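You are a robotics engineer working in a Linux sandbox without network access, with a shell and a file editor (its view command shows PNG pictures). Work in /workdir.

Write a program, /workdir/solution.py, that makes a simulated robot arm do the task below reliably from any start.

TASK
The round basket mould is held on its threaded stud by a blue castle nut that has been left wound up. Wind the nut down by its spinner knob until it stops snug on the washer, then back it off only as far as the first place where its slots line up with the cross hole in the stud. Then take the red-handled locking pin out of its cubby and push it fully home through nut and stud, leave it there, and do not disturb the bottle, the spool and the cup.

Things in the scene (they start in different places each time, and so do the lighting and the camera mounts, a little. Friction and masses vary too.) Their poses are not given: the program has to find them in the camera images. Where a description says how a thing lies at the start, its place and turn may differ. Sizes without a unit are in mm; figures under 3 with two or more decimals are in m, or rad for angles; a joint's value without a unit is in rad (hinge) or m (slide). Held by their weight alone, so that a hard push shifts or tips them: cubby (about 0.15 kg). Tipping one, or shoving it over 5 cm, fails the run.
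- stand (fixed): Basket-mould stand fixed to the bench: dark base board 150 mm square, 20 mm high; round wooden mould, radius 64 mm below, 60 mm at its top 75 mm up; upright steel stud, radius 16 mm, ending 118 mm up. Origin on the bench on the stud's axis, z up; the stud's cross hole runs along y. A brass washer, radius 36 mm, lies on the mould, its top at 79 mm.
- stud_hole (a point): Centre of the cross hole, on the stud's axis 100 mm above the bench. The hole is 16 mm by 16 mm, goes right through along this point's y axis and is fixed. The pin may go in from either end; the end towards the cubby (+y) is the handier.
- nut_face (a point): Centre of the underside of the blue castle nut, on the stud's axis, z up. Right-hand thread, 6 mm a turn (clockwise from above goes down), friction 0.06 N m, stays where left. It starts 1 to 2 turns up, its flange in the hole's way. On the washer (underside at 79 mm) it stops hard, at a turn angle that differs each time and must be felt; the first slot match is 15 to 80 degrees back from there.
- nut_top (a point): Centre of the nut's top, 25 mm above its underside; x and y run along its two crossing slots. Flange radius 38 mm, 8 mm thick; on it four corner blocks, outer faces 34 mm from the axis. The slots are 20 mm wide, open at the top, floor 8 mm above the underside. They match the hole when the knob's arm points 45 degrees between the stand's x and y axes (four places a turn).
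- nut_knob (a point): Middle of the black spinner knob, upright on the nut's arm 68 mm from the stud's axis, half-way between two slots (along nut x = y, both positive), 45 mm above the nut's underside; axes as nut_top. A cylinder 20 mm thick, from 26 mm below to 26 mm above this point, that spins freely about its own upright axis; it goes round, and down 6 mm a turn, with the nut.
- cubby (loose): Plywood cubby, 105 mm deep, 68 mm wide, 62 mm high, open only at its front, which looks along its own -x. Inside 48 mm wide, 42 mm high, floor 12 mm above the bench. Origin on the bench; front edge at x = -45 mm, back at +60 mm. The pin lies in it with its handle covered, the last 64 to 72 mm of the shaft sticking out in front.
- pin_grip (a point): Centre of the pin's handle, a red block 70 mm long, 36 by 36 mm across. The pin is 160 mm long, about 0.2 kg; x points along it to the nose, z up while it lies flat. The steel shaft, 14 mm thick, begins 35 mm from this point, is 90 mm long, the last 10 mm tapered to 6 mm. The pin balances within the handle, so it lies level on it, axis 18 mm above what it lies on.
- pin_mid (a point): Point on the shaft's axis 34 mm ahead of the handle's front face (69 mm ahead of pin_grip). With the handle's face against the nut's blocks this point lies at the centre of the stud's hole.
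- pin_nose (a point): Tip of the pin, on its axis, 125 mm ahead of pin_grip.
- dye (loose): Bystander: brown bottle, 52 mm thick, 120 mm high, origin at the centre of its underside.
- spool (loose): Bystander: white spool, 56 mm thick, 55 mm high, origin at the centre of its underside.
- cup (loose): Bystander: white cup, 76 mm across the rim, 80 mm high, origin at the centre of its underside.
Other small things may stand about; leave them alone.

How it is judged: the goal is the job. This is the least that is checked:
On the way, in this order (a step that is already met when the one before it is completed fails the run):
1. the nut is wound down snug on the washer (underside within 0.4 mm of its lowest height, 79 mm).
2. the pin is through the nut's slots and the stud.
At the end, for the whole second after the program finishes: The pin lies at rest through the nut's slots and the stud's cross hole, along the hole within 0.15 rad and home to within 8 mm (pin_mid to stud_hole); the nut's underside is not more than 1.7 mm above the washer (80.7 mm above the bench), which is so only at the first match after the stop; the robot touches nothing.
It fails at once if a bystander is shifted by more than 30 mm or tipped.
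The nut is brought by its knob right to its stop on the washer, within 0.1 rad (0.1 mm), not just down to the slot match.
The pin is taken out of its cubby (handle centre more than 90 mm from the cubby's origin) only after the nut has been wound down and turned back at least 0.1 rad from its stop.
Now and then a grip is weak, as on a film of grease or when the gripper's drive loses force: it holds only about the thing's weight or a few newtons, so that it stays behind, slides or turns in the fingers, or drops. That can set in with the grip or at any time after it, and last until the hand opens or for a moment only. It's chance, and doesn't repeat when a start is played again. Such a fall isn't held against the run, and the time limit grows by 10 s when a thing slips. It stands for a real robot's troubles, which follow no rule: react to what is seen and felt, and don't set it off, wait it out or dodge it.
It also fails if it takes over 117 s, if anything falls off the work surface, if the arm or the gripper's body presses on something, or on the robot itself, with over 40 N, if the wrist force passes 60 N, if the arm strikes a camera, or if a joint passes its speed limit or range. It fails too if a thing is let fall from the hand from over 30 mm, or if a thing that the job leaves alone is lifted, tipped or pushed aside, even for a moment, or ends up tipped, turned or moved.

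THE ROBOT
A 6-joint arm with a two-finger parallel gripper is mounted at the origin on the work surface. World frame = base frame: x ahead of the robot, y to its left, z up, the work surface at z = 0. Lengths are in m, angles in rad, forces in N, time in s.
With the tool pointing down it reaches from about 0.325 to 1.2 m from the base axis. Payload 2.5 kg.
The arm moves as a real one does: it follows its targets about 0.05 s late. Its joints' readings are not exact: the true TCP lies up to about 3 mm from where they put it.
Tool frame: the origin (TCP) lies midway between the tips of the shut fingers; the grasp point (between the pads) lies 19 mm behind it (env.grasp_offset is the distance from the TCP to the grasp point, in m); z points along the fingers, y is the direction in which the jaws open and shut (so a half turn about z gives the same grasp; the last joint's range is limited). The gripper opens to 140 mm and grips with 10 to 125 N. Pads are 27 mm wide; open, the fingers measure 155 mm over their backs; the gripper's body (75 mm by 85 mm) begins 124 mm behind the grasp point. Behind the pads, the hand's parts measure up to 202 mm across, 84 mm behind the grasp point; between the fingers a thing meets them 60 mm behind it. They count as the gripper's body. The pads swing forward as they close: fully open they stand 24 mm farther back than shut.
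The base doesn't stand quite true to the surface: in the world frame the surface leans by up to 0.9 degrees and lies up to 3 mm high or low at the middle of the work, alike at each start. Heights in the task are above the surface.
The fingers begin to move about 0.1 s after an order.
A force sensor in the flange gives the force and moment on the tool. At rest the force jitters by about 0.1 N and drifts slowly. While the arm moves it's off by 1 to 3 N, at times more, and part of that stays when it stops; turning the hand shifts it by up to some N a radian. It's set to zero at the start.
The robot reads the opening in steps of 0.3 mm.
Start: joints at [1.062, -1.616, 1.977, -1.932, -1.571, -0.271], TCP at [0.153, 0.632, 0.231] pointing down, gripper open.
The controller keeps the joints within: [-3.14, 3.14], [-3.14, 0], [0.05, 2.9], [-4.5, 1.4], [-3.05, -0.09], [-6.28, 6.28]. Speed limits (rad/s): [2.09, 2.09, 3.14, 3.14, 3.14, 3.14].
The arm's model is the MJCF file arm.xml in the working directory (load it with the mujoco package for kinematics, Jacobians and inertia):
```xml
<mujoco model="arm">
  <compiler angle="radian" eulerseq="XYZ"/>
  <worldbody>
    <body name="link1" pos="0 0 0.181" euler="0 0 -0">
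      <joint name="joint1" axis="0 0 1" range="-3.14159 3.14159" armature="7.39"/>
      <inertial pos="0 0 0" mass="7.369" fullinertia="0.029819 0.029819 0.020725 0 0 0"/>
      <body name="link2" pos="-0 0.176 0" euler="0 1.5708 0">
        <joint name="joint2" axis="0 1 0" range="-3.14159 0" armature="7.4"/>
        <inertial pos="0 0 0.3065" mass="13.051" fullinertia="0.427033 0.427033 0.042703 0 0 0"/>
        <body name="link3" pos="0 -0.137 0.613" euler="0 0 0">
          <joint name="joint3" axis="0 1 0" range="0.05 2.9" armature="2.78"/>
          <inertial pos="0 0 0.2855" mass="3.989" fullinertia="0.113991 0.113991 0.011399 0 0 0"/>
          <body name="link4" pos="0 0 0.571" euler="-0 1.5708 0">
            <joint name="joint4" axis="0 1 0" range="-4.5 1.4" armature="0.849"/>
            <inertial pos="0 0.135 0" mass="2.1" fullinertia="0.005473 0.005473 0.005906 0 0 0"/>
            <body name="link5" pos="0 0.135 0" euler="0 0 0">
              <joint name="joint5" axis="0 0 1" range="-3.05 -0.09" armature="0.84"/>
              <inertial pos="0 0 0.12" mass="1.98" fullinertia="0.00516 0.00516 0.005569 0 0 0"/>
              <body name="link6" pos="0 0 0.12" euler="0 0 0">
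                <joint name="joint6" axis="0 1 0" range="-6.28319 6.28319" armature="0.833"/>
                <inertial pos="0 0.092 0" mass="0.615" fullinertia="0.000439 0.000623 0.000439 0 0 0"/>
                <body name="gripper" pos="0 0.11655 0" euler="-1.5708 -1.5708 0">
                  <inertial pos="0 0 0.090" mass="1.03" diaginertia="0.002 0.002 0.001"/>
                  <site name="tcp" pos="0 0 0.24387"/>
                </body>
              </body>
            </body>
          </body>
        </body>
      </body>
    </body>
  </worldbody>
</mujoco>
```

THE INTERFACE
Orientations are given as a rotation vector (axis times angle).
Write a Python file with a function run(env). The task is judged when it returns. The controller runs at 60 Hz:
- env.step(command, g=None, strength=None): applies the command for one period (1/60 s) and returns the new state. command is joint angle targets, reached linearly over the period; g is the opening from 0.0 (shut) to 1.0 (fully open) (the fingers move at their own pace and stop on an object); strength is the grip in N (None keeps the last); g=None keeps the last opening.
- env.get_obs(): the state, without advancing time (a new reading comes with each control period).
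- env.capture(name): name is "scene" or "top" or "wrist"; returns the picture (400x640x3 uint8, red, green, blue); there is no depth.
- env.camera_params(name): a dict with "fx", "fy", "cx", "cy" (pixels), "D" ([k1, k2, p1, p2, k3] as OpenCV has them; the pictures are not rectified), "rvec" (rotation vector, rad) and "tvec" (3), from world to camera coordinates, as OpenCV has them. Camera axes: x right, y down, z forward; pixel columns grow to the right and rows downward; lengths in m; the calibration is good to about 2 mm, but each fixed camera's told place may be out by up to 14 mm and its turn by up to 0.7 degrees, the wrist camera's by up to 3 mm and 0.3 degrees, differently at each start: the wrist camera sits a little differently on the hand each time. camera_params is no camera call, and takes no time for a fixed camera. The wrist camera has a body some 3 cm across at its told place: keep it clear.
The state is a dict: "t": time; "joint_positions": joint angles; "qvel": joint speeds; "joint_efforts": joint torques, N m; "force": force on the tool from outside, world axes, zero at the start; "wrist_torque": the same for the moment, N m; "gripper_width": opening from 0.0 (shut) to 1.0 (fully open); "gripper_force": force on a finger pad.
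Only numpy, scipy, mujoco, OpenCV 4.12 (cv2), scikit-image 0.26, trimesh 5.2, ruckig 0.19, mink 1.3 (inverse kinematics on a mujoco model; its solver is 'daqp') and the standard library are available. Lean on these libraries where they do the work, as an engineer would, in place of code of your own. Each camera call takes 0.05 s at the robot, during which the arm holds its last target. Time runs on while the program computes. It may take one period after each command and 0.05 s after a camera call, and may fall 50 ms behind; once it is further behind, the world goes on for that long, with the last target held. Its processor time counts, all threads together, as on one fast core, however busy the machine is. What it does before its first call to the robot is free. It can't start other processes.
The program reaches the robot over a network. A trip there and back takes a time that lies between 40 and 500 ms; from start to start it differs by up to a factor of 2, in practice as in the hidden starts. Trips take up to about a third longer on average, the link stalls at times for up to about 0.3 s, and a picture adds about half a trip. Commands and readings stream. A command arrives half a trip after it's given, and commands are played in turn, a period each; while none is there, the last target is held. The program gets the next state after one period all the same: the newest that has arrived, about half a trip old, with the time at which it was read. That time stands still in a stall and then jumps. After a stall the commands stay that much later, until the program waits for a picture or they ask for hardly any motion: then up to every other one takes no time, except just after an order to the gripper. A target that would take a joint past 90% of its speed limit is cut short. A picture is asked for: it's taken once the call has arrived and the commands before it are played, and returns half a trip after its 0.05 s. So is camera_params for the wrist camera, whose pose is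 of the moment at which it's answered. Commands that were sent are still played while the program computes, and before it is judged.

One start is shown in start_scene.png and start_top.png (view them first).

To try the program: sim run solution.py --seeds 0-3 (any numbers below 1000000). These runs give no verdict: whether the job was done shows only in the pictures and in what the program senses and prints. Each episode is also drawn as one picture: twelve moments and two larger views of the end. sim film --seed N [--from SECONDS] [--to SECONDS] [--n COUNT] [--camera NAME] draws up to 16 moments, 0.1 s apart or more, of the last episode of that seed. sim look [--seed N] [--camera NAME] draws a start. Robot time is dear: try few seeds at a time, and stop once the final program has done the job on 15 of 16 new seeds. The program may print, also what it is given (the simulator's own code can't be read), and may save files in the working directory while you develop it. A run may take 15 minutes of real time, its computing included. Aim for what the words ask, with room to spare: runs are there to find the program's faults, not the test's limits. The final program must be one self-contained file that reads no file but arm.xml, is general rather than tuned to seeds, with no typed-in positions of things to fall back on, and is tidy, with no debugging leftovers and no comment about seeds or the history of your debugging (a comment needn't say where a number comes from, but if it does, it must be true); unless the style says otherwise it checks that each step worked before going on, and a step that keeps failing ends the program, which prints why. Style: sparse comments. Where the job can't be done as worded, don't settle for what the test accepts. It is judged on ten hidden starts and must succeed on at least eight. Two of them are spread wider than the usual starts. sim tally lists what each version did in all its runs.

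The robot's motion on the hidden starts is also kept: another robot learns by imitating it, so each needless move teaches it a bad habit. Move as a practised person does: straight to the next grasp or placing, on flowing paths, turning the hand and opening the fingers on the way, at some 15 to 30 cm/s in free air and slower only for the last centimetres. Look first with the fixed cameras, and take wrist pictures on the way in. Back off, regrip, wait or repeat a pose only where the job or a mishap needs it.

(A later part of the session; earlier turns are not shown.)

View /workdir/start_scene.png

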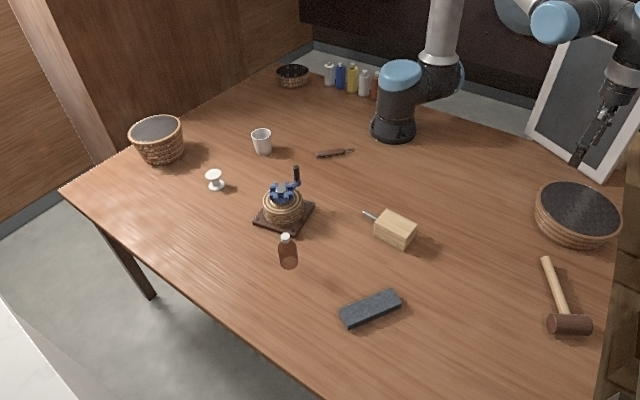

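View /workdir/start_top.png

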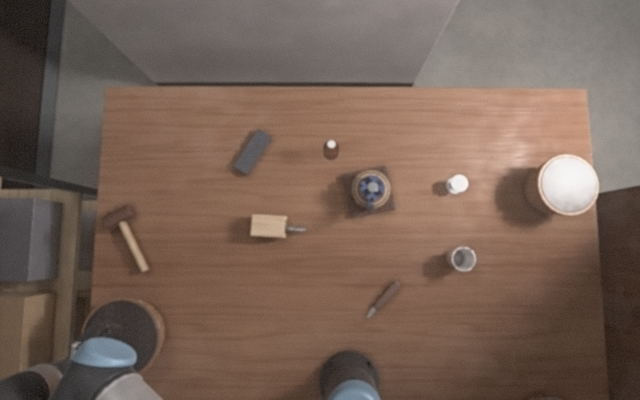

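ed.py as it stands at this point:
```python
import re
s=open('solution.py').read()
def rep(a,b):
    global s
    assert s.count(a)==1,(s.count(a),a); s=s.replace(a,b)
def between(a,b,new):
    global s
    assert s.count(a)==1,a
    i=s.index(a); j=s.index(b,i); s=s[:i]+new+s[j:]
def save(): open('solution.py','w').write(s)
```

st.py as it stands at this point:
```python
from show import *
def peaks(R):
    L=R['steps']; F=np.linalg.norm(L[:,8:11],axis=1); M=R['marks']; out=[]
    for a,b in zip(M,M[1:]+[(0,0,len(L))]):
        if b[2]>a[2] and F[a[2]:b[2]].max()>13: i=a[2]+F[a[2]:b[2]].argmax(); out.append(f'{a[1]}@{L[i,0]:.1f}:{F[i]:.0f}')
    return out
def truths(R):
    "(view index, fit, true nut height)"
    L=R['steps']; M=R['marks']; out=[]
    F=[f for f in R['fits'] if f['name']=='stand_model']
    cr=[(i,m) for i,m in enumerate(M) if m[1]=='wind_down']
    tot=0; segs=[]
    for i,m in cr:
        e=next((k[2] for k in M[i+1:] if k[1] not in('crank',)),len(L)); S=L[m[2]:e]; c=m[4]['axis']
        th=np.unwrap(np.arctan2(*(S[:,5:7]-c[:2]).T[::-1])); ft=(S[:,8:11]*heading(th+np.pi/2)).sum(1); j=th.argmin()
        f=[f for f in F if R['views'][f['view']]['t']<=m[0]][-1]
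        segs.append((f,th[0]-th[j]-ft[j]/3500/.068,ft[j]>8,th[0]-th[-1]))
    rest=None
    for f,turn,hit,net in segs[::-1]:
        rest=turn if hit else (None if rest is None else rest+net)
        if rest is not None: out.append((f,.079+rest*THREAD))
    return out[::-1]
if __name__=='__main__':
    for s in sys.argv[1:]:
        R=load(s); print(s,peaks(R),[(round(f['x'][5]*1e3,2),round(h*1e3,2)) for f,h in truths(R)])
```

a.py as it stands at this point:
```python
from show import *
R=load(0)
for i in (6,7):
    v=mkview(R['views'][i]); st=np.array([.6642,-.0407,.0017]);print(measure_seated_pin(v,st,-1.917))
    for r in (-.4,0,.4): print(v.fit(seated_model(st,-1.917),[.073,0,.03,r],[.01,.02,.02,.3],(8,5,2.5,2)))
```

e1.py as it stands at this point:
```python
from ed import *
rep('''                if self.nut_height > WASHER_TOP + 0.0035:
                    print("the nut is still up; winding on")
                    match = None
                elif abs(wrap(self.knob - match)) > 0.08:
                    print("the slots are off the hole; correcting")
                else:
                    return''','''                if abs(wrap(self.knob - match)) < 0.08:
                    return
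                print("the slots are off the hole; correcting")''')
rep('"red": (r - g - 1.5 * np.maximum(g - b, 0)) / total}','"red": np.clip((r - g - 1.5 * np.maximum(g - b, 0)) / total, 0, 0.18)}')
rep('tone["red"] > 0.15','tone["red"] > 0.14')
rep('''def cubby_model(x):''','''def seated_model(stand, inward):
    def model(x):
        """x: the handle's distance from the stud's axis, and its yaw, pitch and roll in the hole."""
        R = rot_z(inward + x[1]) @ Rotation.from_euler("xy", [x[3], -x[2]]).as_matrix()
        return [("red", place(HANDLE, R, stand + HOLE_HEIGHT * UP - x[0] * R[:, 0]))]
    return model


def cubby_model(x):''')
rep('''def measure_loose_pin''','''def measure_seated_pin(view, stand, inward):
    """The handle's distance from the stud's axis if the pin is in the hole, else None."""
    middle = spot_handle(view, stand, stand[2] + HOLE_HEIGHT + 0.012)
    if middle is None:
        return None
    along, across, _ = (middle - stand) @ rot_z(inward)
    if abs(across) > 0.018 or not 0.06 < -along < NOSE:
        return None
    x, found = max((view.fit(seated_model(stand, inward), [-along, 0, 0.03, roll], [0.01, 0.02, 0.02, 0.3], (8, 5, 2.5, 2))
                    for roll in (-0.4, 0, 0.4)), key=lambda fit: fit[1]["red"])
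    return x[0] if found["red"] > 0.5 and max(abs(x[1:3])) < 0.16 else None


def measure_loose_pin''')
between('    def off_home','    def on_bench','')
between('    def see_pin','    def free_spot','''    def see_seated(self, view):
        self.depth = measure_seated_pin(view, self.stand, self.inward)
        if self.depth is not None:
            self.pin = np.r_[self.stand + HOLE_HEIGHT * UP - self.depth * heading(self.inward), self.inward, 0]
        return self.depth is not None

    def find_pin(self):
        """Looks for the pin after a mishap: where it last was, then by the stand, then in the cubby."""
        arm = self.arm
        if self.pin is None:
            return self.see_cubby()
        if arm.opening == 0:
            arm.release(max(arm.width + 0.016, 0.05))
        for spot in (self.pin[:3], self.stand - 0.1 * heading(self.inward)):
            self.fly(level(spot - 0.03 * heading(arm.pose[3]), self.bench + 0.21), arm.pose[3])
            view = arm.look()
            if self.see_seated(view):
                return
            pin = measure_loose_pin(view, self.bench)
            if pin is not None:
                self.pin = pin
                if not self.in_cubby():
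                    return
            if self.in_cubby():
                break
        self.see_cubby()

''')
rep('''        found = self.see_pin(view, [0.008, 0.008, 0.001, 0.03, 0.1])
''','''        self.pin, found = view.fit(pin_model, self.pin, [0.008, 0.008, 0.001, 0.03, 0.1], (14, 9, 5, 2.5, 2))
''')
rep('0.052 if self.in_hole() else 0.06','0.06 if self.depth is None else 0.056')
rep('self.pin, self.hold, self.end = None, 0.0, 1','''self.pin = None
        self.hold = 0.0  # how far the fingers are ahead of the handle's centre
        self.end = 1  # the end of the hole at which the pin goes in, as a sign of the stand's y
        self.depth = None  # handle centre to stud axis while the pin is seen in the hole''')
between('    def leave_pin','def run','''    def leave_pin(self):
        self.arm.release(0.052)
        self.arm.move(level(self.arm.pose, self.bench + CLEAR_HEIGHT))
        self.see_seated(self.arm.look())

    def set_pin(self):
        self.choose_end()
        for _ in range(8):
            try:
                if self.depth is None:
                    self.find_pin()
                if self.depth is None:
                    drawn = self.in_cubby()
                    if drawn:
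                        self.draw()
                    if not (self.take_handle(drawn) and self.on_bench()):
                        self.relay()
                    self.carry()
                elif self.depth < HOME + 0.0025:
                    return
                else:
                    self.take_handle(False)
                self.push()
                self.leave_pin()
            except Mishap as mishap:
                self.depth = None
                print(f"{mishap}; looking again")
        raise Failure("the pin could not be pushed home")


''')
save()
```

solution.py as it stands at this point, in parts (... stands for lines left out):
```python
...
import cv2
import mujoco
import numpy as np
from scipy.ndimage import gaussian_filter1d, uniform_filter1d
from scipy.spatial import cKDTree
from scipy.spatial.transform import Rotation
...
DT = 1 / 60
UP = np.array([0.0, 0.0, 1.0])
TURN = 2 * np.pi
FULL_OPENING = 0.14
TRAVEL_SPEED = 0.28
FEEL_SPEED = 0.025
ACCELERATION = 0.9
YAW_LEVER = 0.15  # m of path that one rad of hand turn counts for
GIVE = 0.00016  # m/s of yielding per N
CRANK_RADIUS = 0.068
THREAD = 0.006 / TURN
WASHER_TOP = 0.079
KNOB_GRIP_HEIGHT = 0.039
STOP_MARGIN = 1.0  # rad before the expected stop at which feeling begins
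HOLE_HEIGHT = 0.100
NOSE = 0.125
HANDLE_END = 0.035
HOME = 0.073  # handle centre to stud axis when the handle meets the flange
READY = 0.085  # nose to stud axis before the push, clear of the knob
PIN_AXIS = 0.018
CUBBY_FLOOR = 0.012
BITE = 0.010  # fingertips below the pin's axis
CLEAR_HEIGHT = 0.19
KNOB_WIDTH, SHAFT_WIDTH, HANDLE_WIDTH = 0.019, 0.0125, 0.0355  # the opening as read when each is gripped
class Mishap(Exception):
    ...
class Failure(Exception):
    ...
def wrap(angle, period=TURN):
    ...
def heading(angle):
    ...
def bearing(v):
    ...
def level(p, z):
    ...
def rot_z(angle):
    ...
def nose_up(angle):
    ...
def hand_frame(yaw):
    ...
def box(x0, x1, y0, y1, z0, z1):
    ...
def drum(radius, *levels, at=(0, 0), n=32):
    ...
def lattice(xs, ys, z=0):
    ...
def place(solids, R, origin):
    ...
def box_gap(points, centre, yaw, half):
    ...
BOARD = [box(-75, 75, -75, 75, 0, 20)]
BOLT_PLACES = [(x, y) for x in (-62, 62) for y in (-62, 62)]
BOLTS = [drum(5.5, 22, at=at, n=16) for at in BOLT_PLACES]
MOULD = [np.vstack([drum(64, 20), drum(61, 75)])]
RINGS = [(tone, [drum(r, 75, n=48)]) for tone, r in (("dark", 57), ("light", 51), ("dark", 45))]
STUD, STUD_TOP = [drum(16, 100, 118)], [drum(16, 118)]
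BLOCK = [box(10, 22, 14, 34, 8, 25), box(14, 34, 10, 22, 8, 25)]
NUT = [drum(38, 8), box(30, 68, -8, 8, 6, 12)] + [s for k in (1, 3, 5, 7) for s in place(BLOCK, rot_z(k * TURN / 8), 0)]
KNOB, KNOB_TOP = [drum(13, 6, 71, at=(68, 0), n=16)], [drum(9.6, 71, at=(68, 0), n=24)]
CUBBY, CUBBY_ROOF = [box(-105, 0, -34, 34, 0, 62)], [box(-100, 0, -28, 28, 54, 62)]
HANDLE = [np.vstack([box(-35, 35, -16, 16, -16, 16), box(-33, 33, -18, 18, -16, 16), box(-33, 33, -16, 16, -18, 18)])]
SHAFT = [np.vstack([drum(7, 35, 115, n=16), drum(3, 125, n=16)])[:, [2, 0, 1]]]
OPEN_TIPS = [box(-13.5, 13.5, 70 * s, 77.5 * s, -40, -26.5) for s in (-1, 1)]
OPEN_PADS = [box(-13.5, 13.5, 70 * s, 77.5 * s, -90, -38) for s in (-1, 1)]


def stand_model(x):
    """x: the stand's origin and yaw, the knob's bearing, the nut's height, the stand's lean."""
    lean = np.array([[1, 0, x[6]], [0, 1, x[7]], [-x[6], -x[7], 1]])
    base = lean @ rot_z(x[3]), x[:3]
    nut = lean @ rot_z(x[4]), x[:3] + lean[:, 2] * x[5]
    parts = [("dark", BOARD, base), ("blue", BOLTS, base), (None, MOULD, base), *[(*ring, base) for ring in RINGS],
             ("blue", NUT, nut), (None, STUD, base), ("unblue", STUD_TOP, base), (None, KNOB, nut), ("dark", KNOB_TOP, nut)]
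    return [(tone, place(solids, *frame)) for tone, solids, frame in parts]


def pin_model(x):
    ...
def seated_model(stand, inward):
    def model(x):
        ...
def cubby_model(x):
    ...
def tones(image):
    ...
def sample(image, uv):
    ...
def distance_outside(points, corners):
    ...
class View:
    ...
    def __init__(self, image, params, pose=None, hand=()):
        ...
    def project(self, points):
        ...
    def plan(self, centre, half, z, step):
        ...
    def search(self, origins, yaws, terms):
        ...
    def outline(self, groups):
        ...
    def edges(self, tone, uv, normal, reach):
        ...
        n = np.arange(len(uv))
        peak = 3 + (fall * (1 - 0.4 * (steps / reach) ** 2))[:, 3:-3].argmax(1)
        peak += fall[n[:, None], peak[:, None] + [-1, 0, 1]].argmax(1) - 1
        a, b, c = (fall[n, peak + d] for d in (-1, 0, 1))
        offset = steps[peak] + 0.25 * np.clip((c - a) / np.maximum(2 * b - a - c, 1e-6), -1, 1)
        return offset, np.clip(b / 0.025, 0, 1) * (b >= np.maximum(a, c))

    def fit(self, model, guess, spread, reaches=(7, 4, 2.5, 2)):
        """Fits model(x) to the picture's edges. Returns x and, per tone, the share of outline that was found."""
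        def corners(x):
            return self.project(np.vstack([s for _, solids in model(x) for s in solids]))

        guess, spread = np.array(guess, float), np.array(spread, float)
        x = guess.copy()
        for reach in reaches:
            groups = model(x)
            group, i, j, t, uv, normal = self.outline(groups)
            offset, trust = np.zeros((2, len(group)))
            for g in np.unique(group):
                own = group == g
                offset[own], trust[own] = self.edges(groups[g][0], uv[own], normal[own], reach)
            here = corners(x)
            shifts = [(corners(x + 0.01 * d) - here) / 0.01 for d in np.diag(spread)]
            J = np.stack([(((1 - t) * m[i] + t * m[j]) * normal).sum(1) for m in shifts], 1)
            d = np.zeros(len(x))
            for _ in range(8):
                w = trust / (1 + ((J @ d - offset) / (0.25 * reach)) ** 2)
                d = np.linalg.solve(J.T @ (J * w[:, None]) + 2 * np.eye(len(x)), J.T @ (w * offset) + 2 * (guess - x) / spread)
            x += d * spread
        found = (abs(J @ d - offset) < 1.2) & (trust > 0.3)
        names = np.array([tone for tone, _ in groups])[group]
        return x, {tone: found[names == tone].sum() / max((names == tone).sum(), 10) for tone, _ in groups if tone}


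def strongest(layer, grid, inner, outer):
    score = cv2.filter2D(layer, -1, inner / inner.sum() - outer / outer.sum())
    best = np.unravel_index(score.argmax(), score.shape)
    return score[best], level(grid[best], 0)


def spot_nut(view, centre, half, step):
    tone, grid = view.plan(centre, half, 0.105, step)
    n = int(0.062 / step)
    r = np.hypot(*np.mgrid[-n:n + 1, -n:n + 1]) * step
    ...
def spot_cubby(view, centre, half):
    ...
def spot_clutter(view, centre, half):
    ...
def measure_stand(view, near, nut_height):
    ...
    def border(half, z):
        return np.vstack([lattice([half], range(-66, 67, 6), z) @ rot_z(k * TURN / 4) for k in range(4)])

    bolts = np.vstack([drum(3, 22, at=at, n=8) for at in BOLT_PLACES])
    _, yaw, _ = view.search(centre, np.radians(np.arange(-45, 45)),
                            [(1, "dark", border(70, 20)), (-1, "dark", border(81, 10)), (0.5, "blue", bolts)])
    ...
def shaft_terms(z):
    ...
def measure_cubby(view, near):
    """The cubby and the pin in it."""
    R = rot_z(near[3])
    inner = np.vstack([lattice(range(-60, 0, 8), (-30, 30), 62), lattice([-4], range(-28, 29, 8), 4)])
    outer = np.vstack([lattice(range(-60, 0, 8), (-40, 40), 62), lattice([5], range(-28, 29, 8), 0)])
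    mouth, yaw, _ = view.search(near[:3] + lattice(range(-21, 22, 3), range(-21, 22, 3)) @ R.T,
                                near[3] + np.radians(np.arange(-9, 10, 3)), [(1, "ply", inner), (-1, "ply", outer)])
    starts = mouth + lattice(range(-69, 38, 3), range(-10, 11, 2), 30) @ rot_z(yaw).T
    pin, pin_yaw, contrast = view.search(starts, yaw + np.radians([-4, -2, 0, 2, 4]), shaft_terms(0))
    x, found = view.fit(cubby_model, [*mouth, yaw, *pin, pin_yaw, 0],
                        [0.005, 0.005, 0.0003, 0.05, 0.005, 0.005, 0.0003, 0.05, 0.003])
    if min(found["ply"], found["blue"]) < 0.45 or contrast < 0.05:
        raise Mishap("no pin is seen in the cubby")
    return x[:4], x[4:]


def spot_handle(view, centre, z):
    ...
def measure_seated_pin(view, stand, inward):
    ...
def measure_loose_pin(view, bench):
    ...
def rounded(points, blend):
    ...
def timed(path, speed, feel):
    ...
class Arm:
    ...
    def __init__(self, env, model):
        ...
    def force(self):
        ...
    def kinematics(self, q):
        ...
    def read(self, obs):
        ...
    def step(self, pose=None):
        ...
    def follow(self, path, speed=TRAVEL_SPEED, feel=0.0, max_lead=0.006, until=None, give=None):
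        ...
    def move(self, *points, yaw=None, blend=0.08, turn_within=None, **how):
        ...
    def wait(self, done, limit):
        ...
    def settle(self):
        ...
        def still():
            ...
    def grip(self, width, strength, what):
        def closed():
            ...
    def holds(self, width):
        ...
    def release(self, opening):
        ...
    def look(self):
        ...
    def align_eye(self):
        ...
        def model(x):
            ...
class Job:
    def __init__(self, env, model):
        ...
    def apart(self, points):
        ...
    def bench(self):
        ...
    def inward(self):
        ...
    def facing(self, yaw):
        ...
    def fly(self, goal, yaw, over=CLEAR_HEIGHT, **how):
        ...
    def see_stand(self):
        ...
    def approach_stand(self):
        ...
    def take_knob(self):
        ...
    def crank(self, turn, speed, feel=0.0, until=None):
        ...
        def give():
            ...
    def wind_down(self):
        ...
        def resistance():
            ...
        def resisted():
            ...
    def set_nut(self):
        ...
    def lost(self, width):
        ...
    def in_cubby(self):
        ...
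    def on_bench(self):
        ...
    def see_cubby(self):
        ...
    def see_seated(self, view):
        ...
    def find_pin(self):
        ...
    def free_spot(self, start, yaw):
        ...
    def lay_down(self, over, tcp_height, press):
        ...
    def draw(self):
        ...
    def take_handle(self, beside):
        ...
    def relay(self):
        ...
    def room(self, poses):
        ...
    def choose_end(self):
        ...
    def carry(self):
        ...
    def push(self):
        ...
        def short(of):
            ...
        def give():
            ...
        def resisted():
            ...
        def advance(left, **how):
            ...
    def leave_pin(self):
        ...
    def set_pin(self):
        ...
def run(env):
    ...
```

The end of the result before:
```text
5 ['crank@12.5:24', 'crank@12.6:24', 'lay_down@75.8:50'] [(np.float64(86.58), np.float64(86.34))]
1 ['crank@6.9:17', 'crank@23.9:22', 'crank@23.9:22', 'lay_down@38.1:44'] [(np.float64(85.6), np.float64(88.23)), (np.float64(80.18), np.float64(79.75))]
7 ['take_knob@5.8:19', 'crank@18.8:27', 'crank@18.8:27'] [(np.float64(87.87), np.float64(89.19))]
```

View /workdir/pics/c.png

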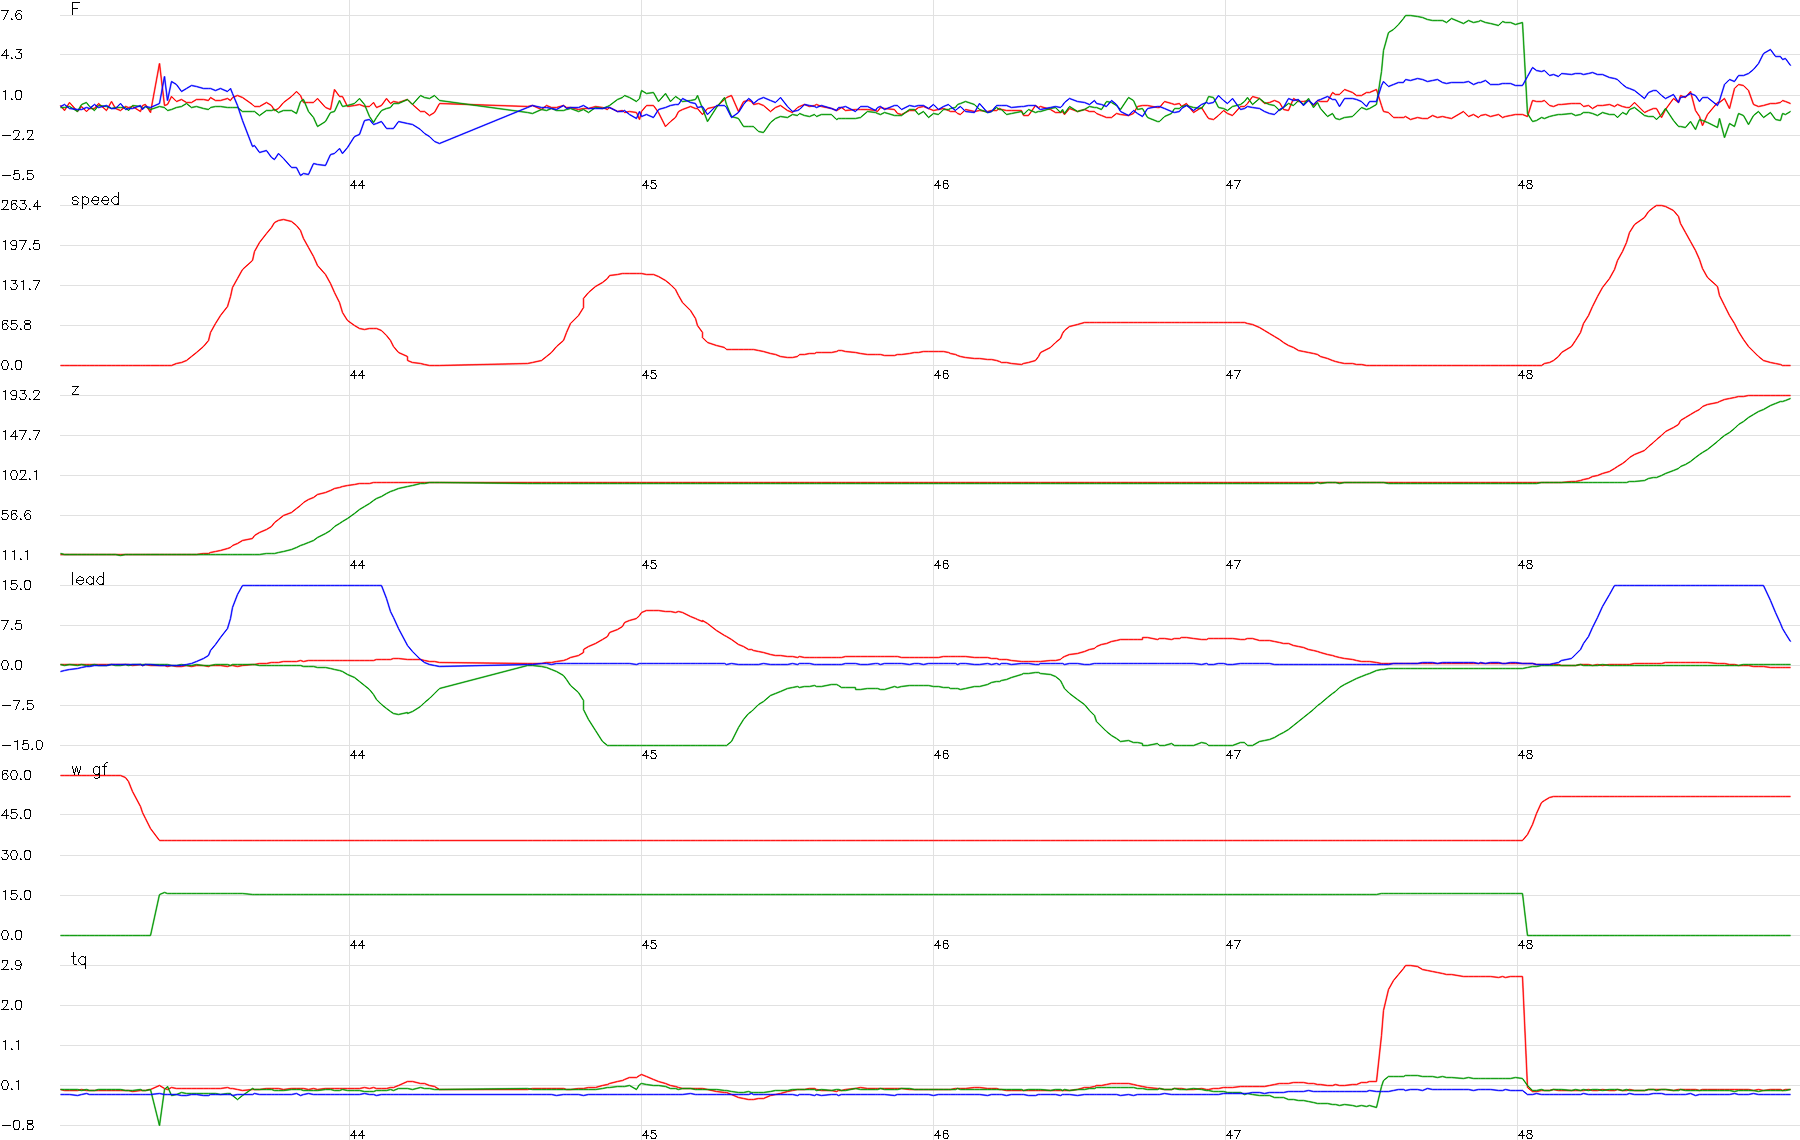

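```bash
cd /workdir; cat > e1.py <<'E'
from ed import *
between('    def fit(self','def strongest','''    def fit(self, model, guess, spread, reaches=(7, 4, 2.5, 2)):
        """Fits model(x) to the picture's edges. Returns x and, per tone, the share of outline that was found.

        Each group's outline may also be evenly fatter or thinner, as blur and reflections make it.
        """
        def corners(x):
            return self.project(np.vstack([s for _, solids in model(x) for s in solids]))

        guess, spread = np.array(guess, float), np.array(spread, float)
        x = guess.copy()
        for reach in reaches:
            groups = model(x)
            group, i, j, t, uv, normal = self.outline(groups)
            offset, trust = np.zeros((2, len(group)))
            for g in np.unique(group):
                own = group == g
                offset[own], trust[own] = self.edges(groups[g][0], uv[own], normal[own], reach)
            here = corners(x)
            shifts = [(corners(x + 0.01 * d) - here) / 0.01 for d in np.diag(spread)]
            J = np.stack([(((1 - t) * m[i] + t * m[j]) * normal).sum(1) for m in shifts], 1)
            J = np.c_[J, 0.6 * np.eye(len(groups))[group]]
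            d, pull = np.zeros(J.shape[1]), np.r_[(guess - x) / spread, np.zeros(len(groups))]
            for _ in range(8):
                w = trust / (1 + ((J @ d - offset) / (0.25 * reach)) ** 2)
                d = np.linalg.solve(J.T @ (J * w[:, None]) + 2 * np.eye(len(d)), J.T @ (w * offset) + 2 * pull)
            x += d[:len(x)] * spread
        found = (abs(J @ d - offset) < 1.2) & (trust > 0.3)
        names = np.array([tone for tone, _ in groups])[group]
        return x, {tone: found[names == tone].sum() / max((names == tone).sum(), 10) for tone, _ in groups if tone}


''')
between('    inner = np.vstack([lattice(range(-60','    mouth, yaw, _ =','''    along, across = range(-95, 0, 10), range(-28, 29, 8)
    inner = np.vstack([lattice(along, (-30, 30), 62), lattice((-101, -4), across, 62)])
    outer = np.vstack([lattice(along, (-39, 39), 62), lattice([-109], across, 62), lattice([4], across, 0)])
''')
rep('lattice(range(-21, 22, 3), range(-21, 22, 3)) @ R.T','lattice(range(-30, 31, 3), range(-21, 22, 3)) @ R.T')
rep('if min(found["ply"], found["blue"]) < 0.45 or contrast < 0.05:','if found["ply"] < 0.7 or found["blue"] < 0.3 or contrast < 0.04:')
save()
E
python e1.py; cat > a.py <<'E'
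from st import *; import solution as S
for s in (0,5,1,7):
    R=load(s)
    for f in R['fits']:
        v=mkview(R['views'][f['view']])
        if f['name']=='cubby_model':
            try: print(s,'cubby',*measure_cubby(v,f['guess'][:4]+[.005,-.005,0,.04]))
            except Mishap as e: print(s,e)
        if f['name']=='pin_model' and (f['spread'][2]==.001 or f['guess'][2]<.035):
            x,q=v.fit(pin_model,f['guess'],f['spread'],*f['args'])
            x2,q2=v.fit(lambda x:[pin_model(x)[1],(None,pin_model(x)[0][1])],f['guess'],f['spread'],*f['args'])
            print(s,'hand' if f['spread'][2]==.001 else 'loose',x,np.array(list(q.values())),x2,q2)
E
python a.py
cat > b.py <<'E'
from st import *; import solution as S
items=[]
for s in sys.argv[1:]:
    R=load(s); items+=[(s,mkview(R['views'][f['view']]),f,h) for f,h in truths(R)]
R=load('0old'); f=[f for f in R['fits'] if f['name']=='stand_model'][0]; items.append(('0',mkview(R['views'][1]),f,.0883))
TOPS=[s[1::2] for s in NUT[2:]]
def variant(nut='sil',stud='unblue',knob='dark'):
    def model(x):
        lean = np.array([[1, 0, x[6]], [0, 1, x[7]], [-x[6], -x[7], 1]])
        base = lean @ rot_z(x[3]), x[:3]; n = lean @ rot_z(x[4]), x[:3] + lean[:, 2] * x[5]
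        N={'sil':[("blue",NUT,n)],'tops':[(None,NUT,n),('top',TOPS,n)],'both':[("blue",NUT,n),('top',TOPS,n)],'none':[(None,NUT,n)]}[nut]
        parts = [("dark", BOARD, base), ("blue", BOLTS, base), (None, MOULD, base), *[(*ring, base) for ring in RINGS],*N,(None, STUD, base), (stud, STUD_TOP, base), (None, KNOB, n), (knob, KNOB_TOP, n)]
        return [(tone, place(solids, *frame)) for tone, solids, frame in parts]
    return model
for _,v,_,_ in items:
    c=v.image.astype(np.float32); v.tone['top']=(c[...,2]-.6*c[...,0])/400
import itertools
for nut,stud,knob,ls in itertools.product(('sil','tops'),('unblue','light',None),('dark','blue',None),(.01,.001)):
    X=np.array([v.fit(variant(nut,stud,knob),np.r_[f['guess'][:6],.007,.002],[.005,.005,.004,.05,.1,.005,ls,ls])[0] for s,v,f,h in items])
    e=(X[:,5]-[i[3] for i in items])*1e3
    print(nut,stud,knob,ls,np.round(e,1),'sd %.2f'%e.std(),'lean',X[:,6:].mean(0),X[:,6:].std(0))
E
cp data/r0.pkl data/r0old.pkl; python b.py 5 1 7
```

```text
0 cubby [0.5866 0.2674 0.0017 4.7756] [ 0.5794  0.3196  0.0317  4.8248 -0.    ]
0 hand [ 0.7358  0.1586  0.1001 -1.9153  0.0281] [0.6954 0.6899] [ 0.7357  0.1583  0.1007 -1.913   0.0375] {'red': np.float64(0.7876106194690266)}
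0 no pin is seen in the cubby
0 no pin is seen in the cubby
0 no pin is seen in the cubby
5 cubby [0.5694 0.2353 0.0034 4.6435] [ 0.5759  0.2964  0.0334  4.5827 -0.    ]
5 hand [ 0.5235  0.1609  0.1025 -1.7358 -0.0112] [0.6687 0.6444] [ 0.5234  0.161   0.1026 -1.738   0.0323] {'red': np.float64(0.7966101694915254)}
5 loose [ 0.5233  0.1619  0.0153 -1.7371  0.0593] [0.6667 0.9035] [ 0.5234  0.1631  0.0105 -1.7411  0.0053] {'red': np.float64(0.9902912621359223)}
5 hand [ 0.5236  0.1612  0.1026 -1.733  -0.019 ] [0.6988 0.6241] [ 0.5235  0.1614  0.1026 -1.7344  0.0378] {'red': np.float64(0.773109243697479)}
5 loose [ 0.5249  0.1721  0.014  -1.7284  0.0579] [0.8835 0.9211] [ 0.5248  0.1724  0.0113 -1.7362  0.0873] {'red': np.float64(0.9711538461538461)}
5 hand [ 0.5232  0.16    0.1027 -1.7314 -0.0373] [0.6951 0.6241] [ 0.5233  0.1603  0.1026 -1.7343  0.0363] {'red': np.float64(0.7711864406779662)}
5 loose [ 0.5231  0.1611  0.0162 -1.7292  0.0328] [0.7573 0.8596] [ 0.5232  0.1621  0.0121 -1.7355 -0.0129] {'red': np.float64(0.9901960784313726)}
5 hand [ 0.5235  0.1607  0.1026 -1.7327 -0.0223] [0.6788 0.6541] [ 0.5234  0.1608  0.1028 -1.7344  0.0309] {'red': np.float64(0.7416666666666667)}
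5 loose [ 0.5249  0.1712  0.0225 -1.7293 -0.0587] [0.8824 0.9035] [ 0.5249  0.1728  0.0103 -1.7375 -0.012 ] {'red': np.float64(1.0)}
5 hand [ 0.5234  0.1603  0.1026 -1.7327 -0.023 ] [0.703  0.6541] [ 0.5233  0.1604  0.1027 -1.7345  0.0303] {'red': np.float64(0.7310924369747899)}
5 loose [ 0.5231  0.1613  0.0136 -1.7349  0.0726] [0.6863 0.9211] [ 0.5232  0.1626  0.0097 -1.737  -0.0128] {'red': np.float64(0.9902912621359223)}
5 hand [ 0.5237  0.1615  0.1026 -1.7336 -0.0232] [0.6747 0.6316] [ 0.5235  0.1616  0.1028 -1.7351  0.0353] {'red': np.float64(0.788135593220339)}
5 loose [ 0.5272  0.1723  0.0158 -1.7341  0.0467] [0.8824 0.8772] [ 0.5273  0.1736  0.0103 -1.7417 -0.0085] {'red': np.float64(0.9805825242718447)}
5 hand [ 0.5235  0.1604  0.1026 -1.733  -0.0172] [0.703  0.6269] [ 0.5233  0.1605  0.1027 -1.7356  0.0238] {'red': np.float64(0.7542372881355932)}
5 loose [ 0.5231  0.1615  0.0129 -1.7342  0.0735] [0.6667 0.9211] [ 0.5232  0.1628  0.0098 -1.7365 -0.0234] {'red': np.float64(1.0)}
5 hand [ 0.5236  0.1615  0.1026 -1.7335 -0.0245] [0.7066 0.6642] [ 0.5235  0.1617  0.1026 -1.7346  0.0395] {'red': np.float64(0.7863247863247863)}
1 cubby [0.5514 0.3353 0.0032 4.8736] [ 0.5428  0.3942  0.0332  4.8616 -0.    ]
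1 hand [ 0.3865  0.1287  0.1024 -1.2557 -0.1034] [0.6782 0.5455] [ 0.3865  0.1291  0.1023 -1.2598  0.0194] {'red': np.float64(0.6101694915254238)}
1 loose [ 0.3848  0.1412  0.0184 -1.2632 -0.0161] [0.9904 1.    ] [ 0.3846  0.1418  0.0124 -1.2671  0.0025] {'red': np.float64(1.0)}
1 hand [ 0.3863  0.1294  0.1024 -1.2567 -0.0243] [0.6628 0.6194] [ 0.3862  0.1298  0.1023 -1.2623  0.0399] {'red': np.float64(0.7899159663865546)}
7 cubby [0.4129 0.2575 0.0033 4.4383] [ 0.4269  0.3123  0.0333  4.4782 -0.    ]
sil unblue dark 0.01 [-0.4 -3.3 -0.2 -1.6 -1.8] sd 1.11 lean [ 0.0089 -0.003 ] [0.0074 0.0038]
sil unblue dark 0.001 [-1.  -1.8 -0.4 -2.  -1.8] sd 0.63 lean [0.0071 0.0016] [0.0003 0.0003]
sil unblue blue 0.01 [-0.2 -3.3  0.2 -1.3 -2. ] sd 1.26 lean [ 0.0101 -0.0048] [0.0089 0.0043]
sil unblue blue 0.001 [-0.8 -1.7  0.  -0.8 -1.9] sd 0.72 lean [0.0071 0.0016] [0.0003 0.0003]
sil unblue None 0.01 [-0.  -3.3  0.1 -1.3 -2. ] sd 1.28 lean [ 0.0098 -0.0042] [0.0086 0.0042]
sil unblue None 0.001 [-0.4 -2.   0.  -1.  -1.8] sd 0.77 lean [0.007  0.0016] [0.0003 0.0003]
sil light dark 0.01 [-0.5 -3.1  0.  -1.7 -1.6] sd 1.07 lean [ 0.0087 -0.0034] [0.0067 0.0034]
sil light dark 0.001 [-0.9 -1.8 -0.2 -2.1 -1.7] sd 0.67 lean [0.007  0.0015] [0.0003 0.0003]
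sil light blue 0.01 [-0.3 -3.1  0.2 -1.2 -1.8] sd 1.17 lean [ 0.01   -0.0049] [0.0083 0.0037]
sil light blue 0.001 [-0.8 -1.6  0.1 -0.7 -1.8] sd 0.71 lean [0.0071 0.0015] [0.0003 0.0003]
sil light None 0.01 [-0.1 -3.2  0.2 -1.3 -1.7] sd 1.21 lean [ 0.0097 -0.0044] [0.0081 0.0035]
sil light None 0.001 [-0.3 -1.9  0.1 -0.9 -1.7] sd 0.78 lean [0.007  0.0015] [0.0003 0.0003]
sil None dark 0.01 [-0.7 -3.4 -0.4 -2.  -2. ] sd 1.10 lean [ 0.0106 -0.0029] [0.0073 0.0035]
sil None dark 0.001 [-1.1 -1.9 -0.4 -2.1 -2. ] sd 0.65 lean [0.0072 0.0016] [0.0003 0.0003]
sil None blue 0.01 [-0.6 -3.5 -0.1 -1.3 -2.2] sd 1.21 lean [ 0.012  -0.0044] [0.0084 0.0038]
sil None blue 0.001 [-1.1 -1.8 -0.1 -0.9 -2.1] sd 0.71 lean [0.0072 0.0016] [0.0003 0.0003]
sil None None 0.01 [-0.3 -3.5 -0.2 -1.6 -2.1] sd 1.21 lean [ 0.0117 -0.0039] [0.0082 0.0036]
sil None None 0.001 [-0.6 -2.  -0.1 -1.1 -2. ] sd 0.75 lean [0.0072 0.0017] [0.0003 0.0002]
tops unblue dark 0.01 [-0.4 -2.5 -1.7  0.  -1. ] sd 0.89 lean [ 0.0076 -0.0049] [0.0056 0.0037]
tops unblue dark 0.001 [-1.  -1.1 -2.1 -0.5 -1.2] sd 0.50 lean [0.007  0.0013] [0.0002 0.0004]
tops unblue blue 0.01 [-0.5 -3.  -1.3 -0.2 -1.1] sd 0.98 lean [ 0.0094 -0.0056] [0.0078 0.0034]
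tops unblue blue 0.001 [-1.1 -1.  -1.8 -0.3 -1.2] sd 0.51 lean [0.0071 0.0012] [0.0003 0.0004]
tops unblue None 0.01 [-0.3 -3.  -1.5 -0.1 -1.1] sd 1.04 lean [ 0.0094 -0.0055] [0.0081 0.0035]
tops unblue None 0.001 [-0.9 -1.  -1.9 -0.3 -1.1] sd 0.52 lean [0.0071 0.0012] [0.0003 0.0004]
tops light dark 0.01 [-0.5 -1.2 -1.7 -0.1 -0.9] sd 0.55 lean [ 0.0055 -0.0047] [0.002  0.0034]
tops light dark 0.001 [-1.  -1.1 -1.9 -0.5 -1.1] sd 0.46 lean [0.0069 0.0012] [0.0002 0.0004]
tops light blue 0.01 [-0.6 -2.7 -1.4 -0.1 -0.9] sd 0.87 lean [ 0.009  -0.0056] [0.0068 0.0029]
tops light blue 0.001 [-1.  -0.9 -1.7 -0.2 -1.1] sd 0.48 lean [0.0071 0.0011] [0.0003 0.0004]
tops light None 0.01 [-0.4 -2.8 -1.5 -0.1 -0.8] sd 0.96 lean [ 0.0092 -0.0055] [0.0075 0.0031]
tops light None 0.001 [-0.9 -0.9 -1.8 -0.3 -1. ] sd 0.49 lean [0.007  0.0011] [0.0003 0.0004]
tops None dark 0.01 [-0.6 -3.3 -2.1 -0.3 -1.3] sd 1.06 lean [ 0.0102 -0.0052] [0.0075 0.0034]
tops None dark 0.001 [-1.2 -1.3 -2.1 -0.6 -1.4] sd 0.49 lean [0.0071 0.0013] [0.0002 0.0003]
tops None blue 0.01 [-0.7 -3.3 -1.9 -0.6 -1.3] sd 0.98 lean [ 0.0111 -0.0055] [0.0077 0.0029]
tops None blue 0.001 [-1.2 -1.1 -1.9 -0.4 -1.4] sd 0.50 lean [0.0072 0.0012] [0.0003 0.0004]
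tops None None 0.01 [-0.6 -3.3 -2.  -0.5 -1.3] sd 1.04 lean [ 0.0112 -0.0054] [0.0081 0.0032]
tops None None 0.001 [-1.1 -1.1 -2.  -0.5 -1.2] sd 0.50 lean [0.0072 0.0012] [0.0003 0.0004]
```

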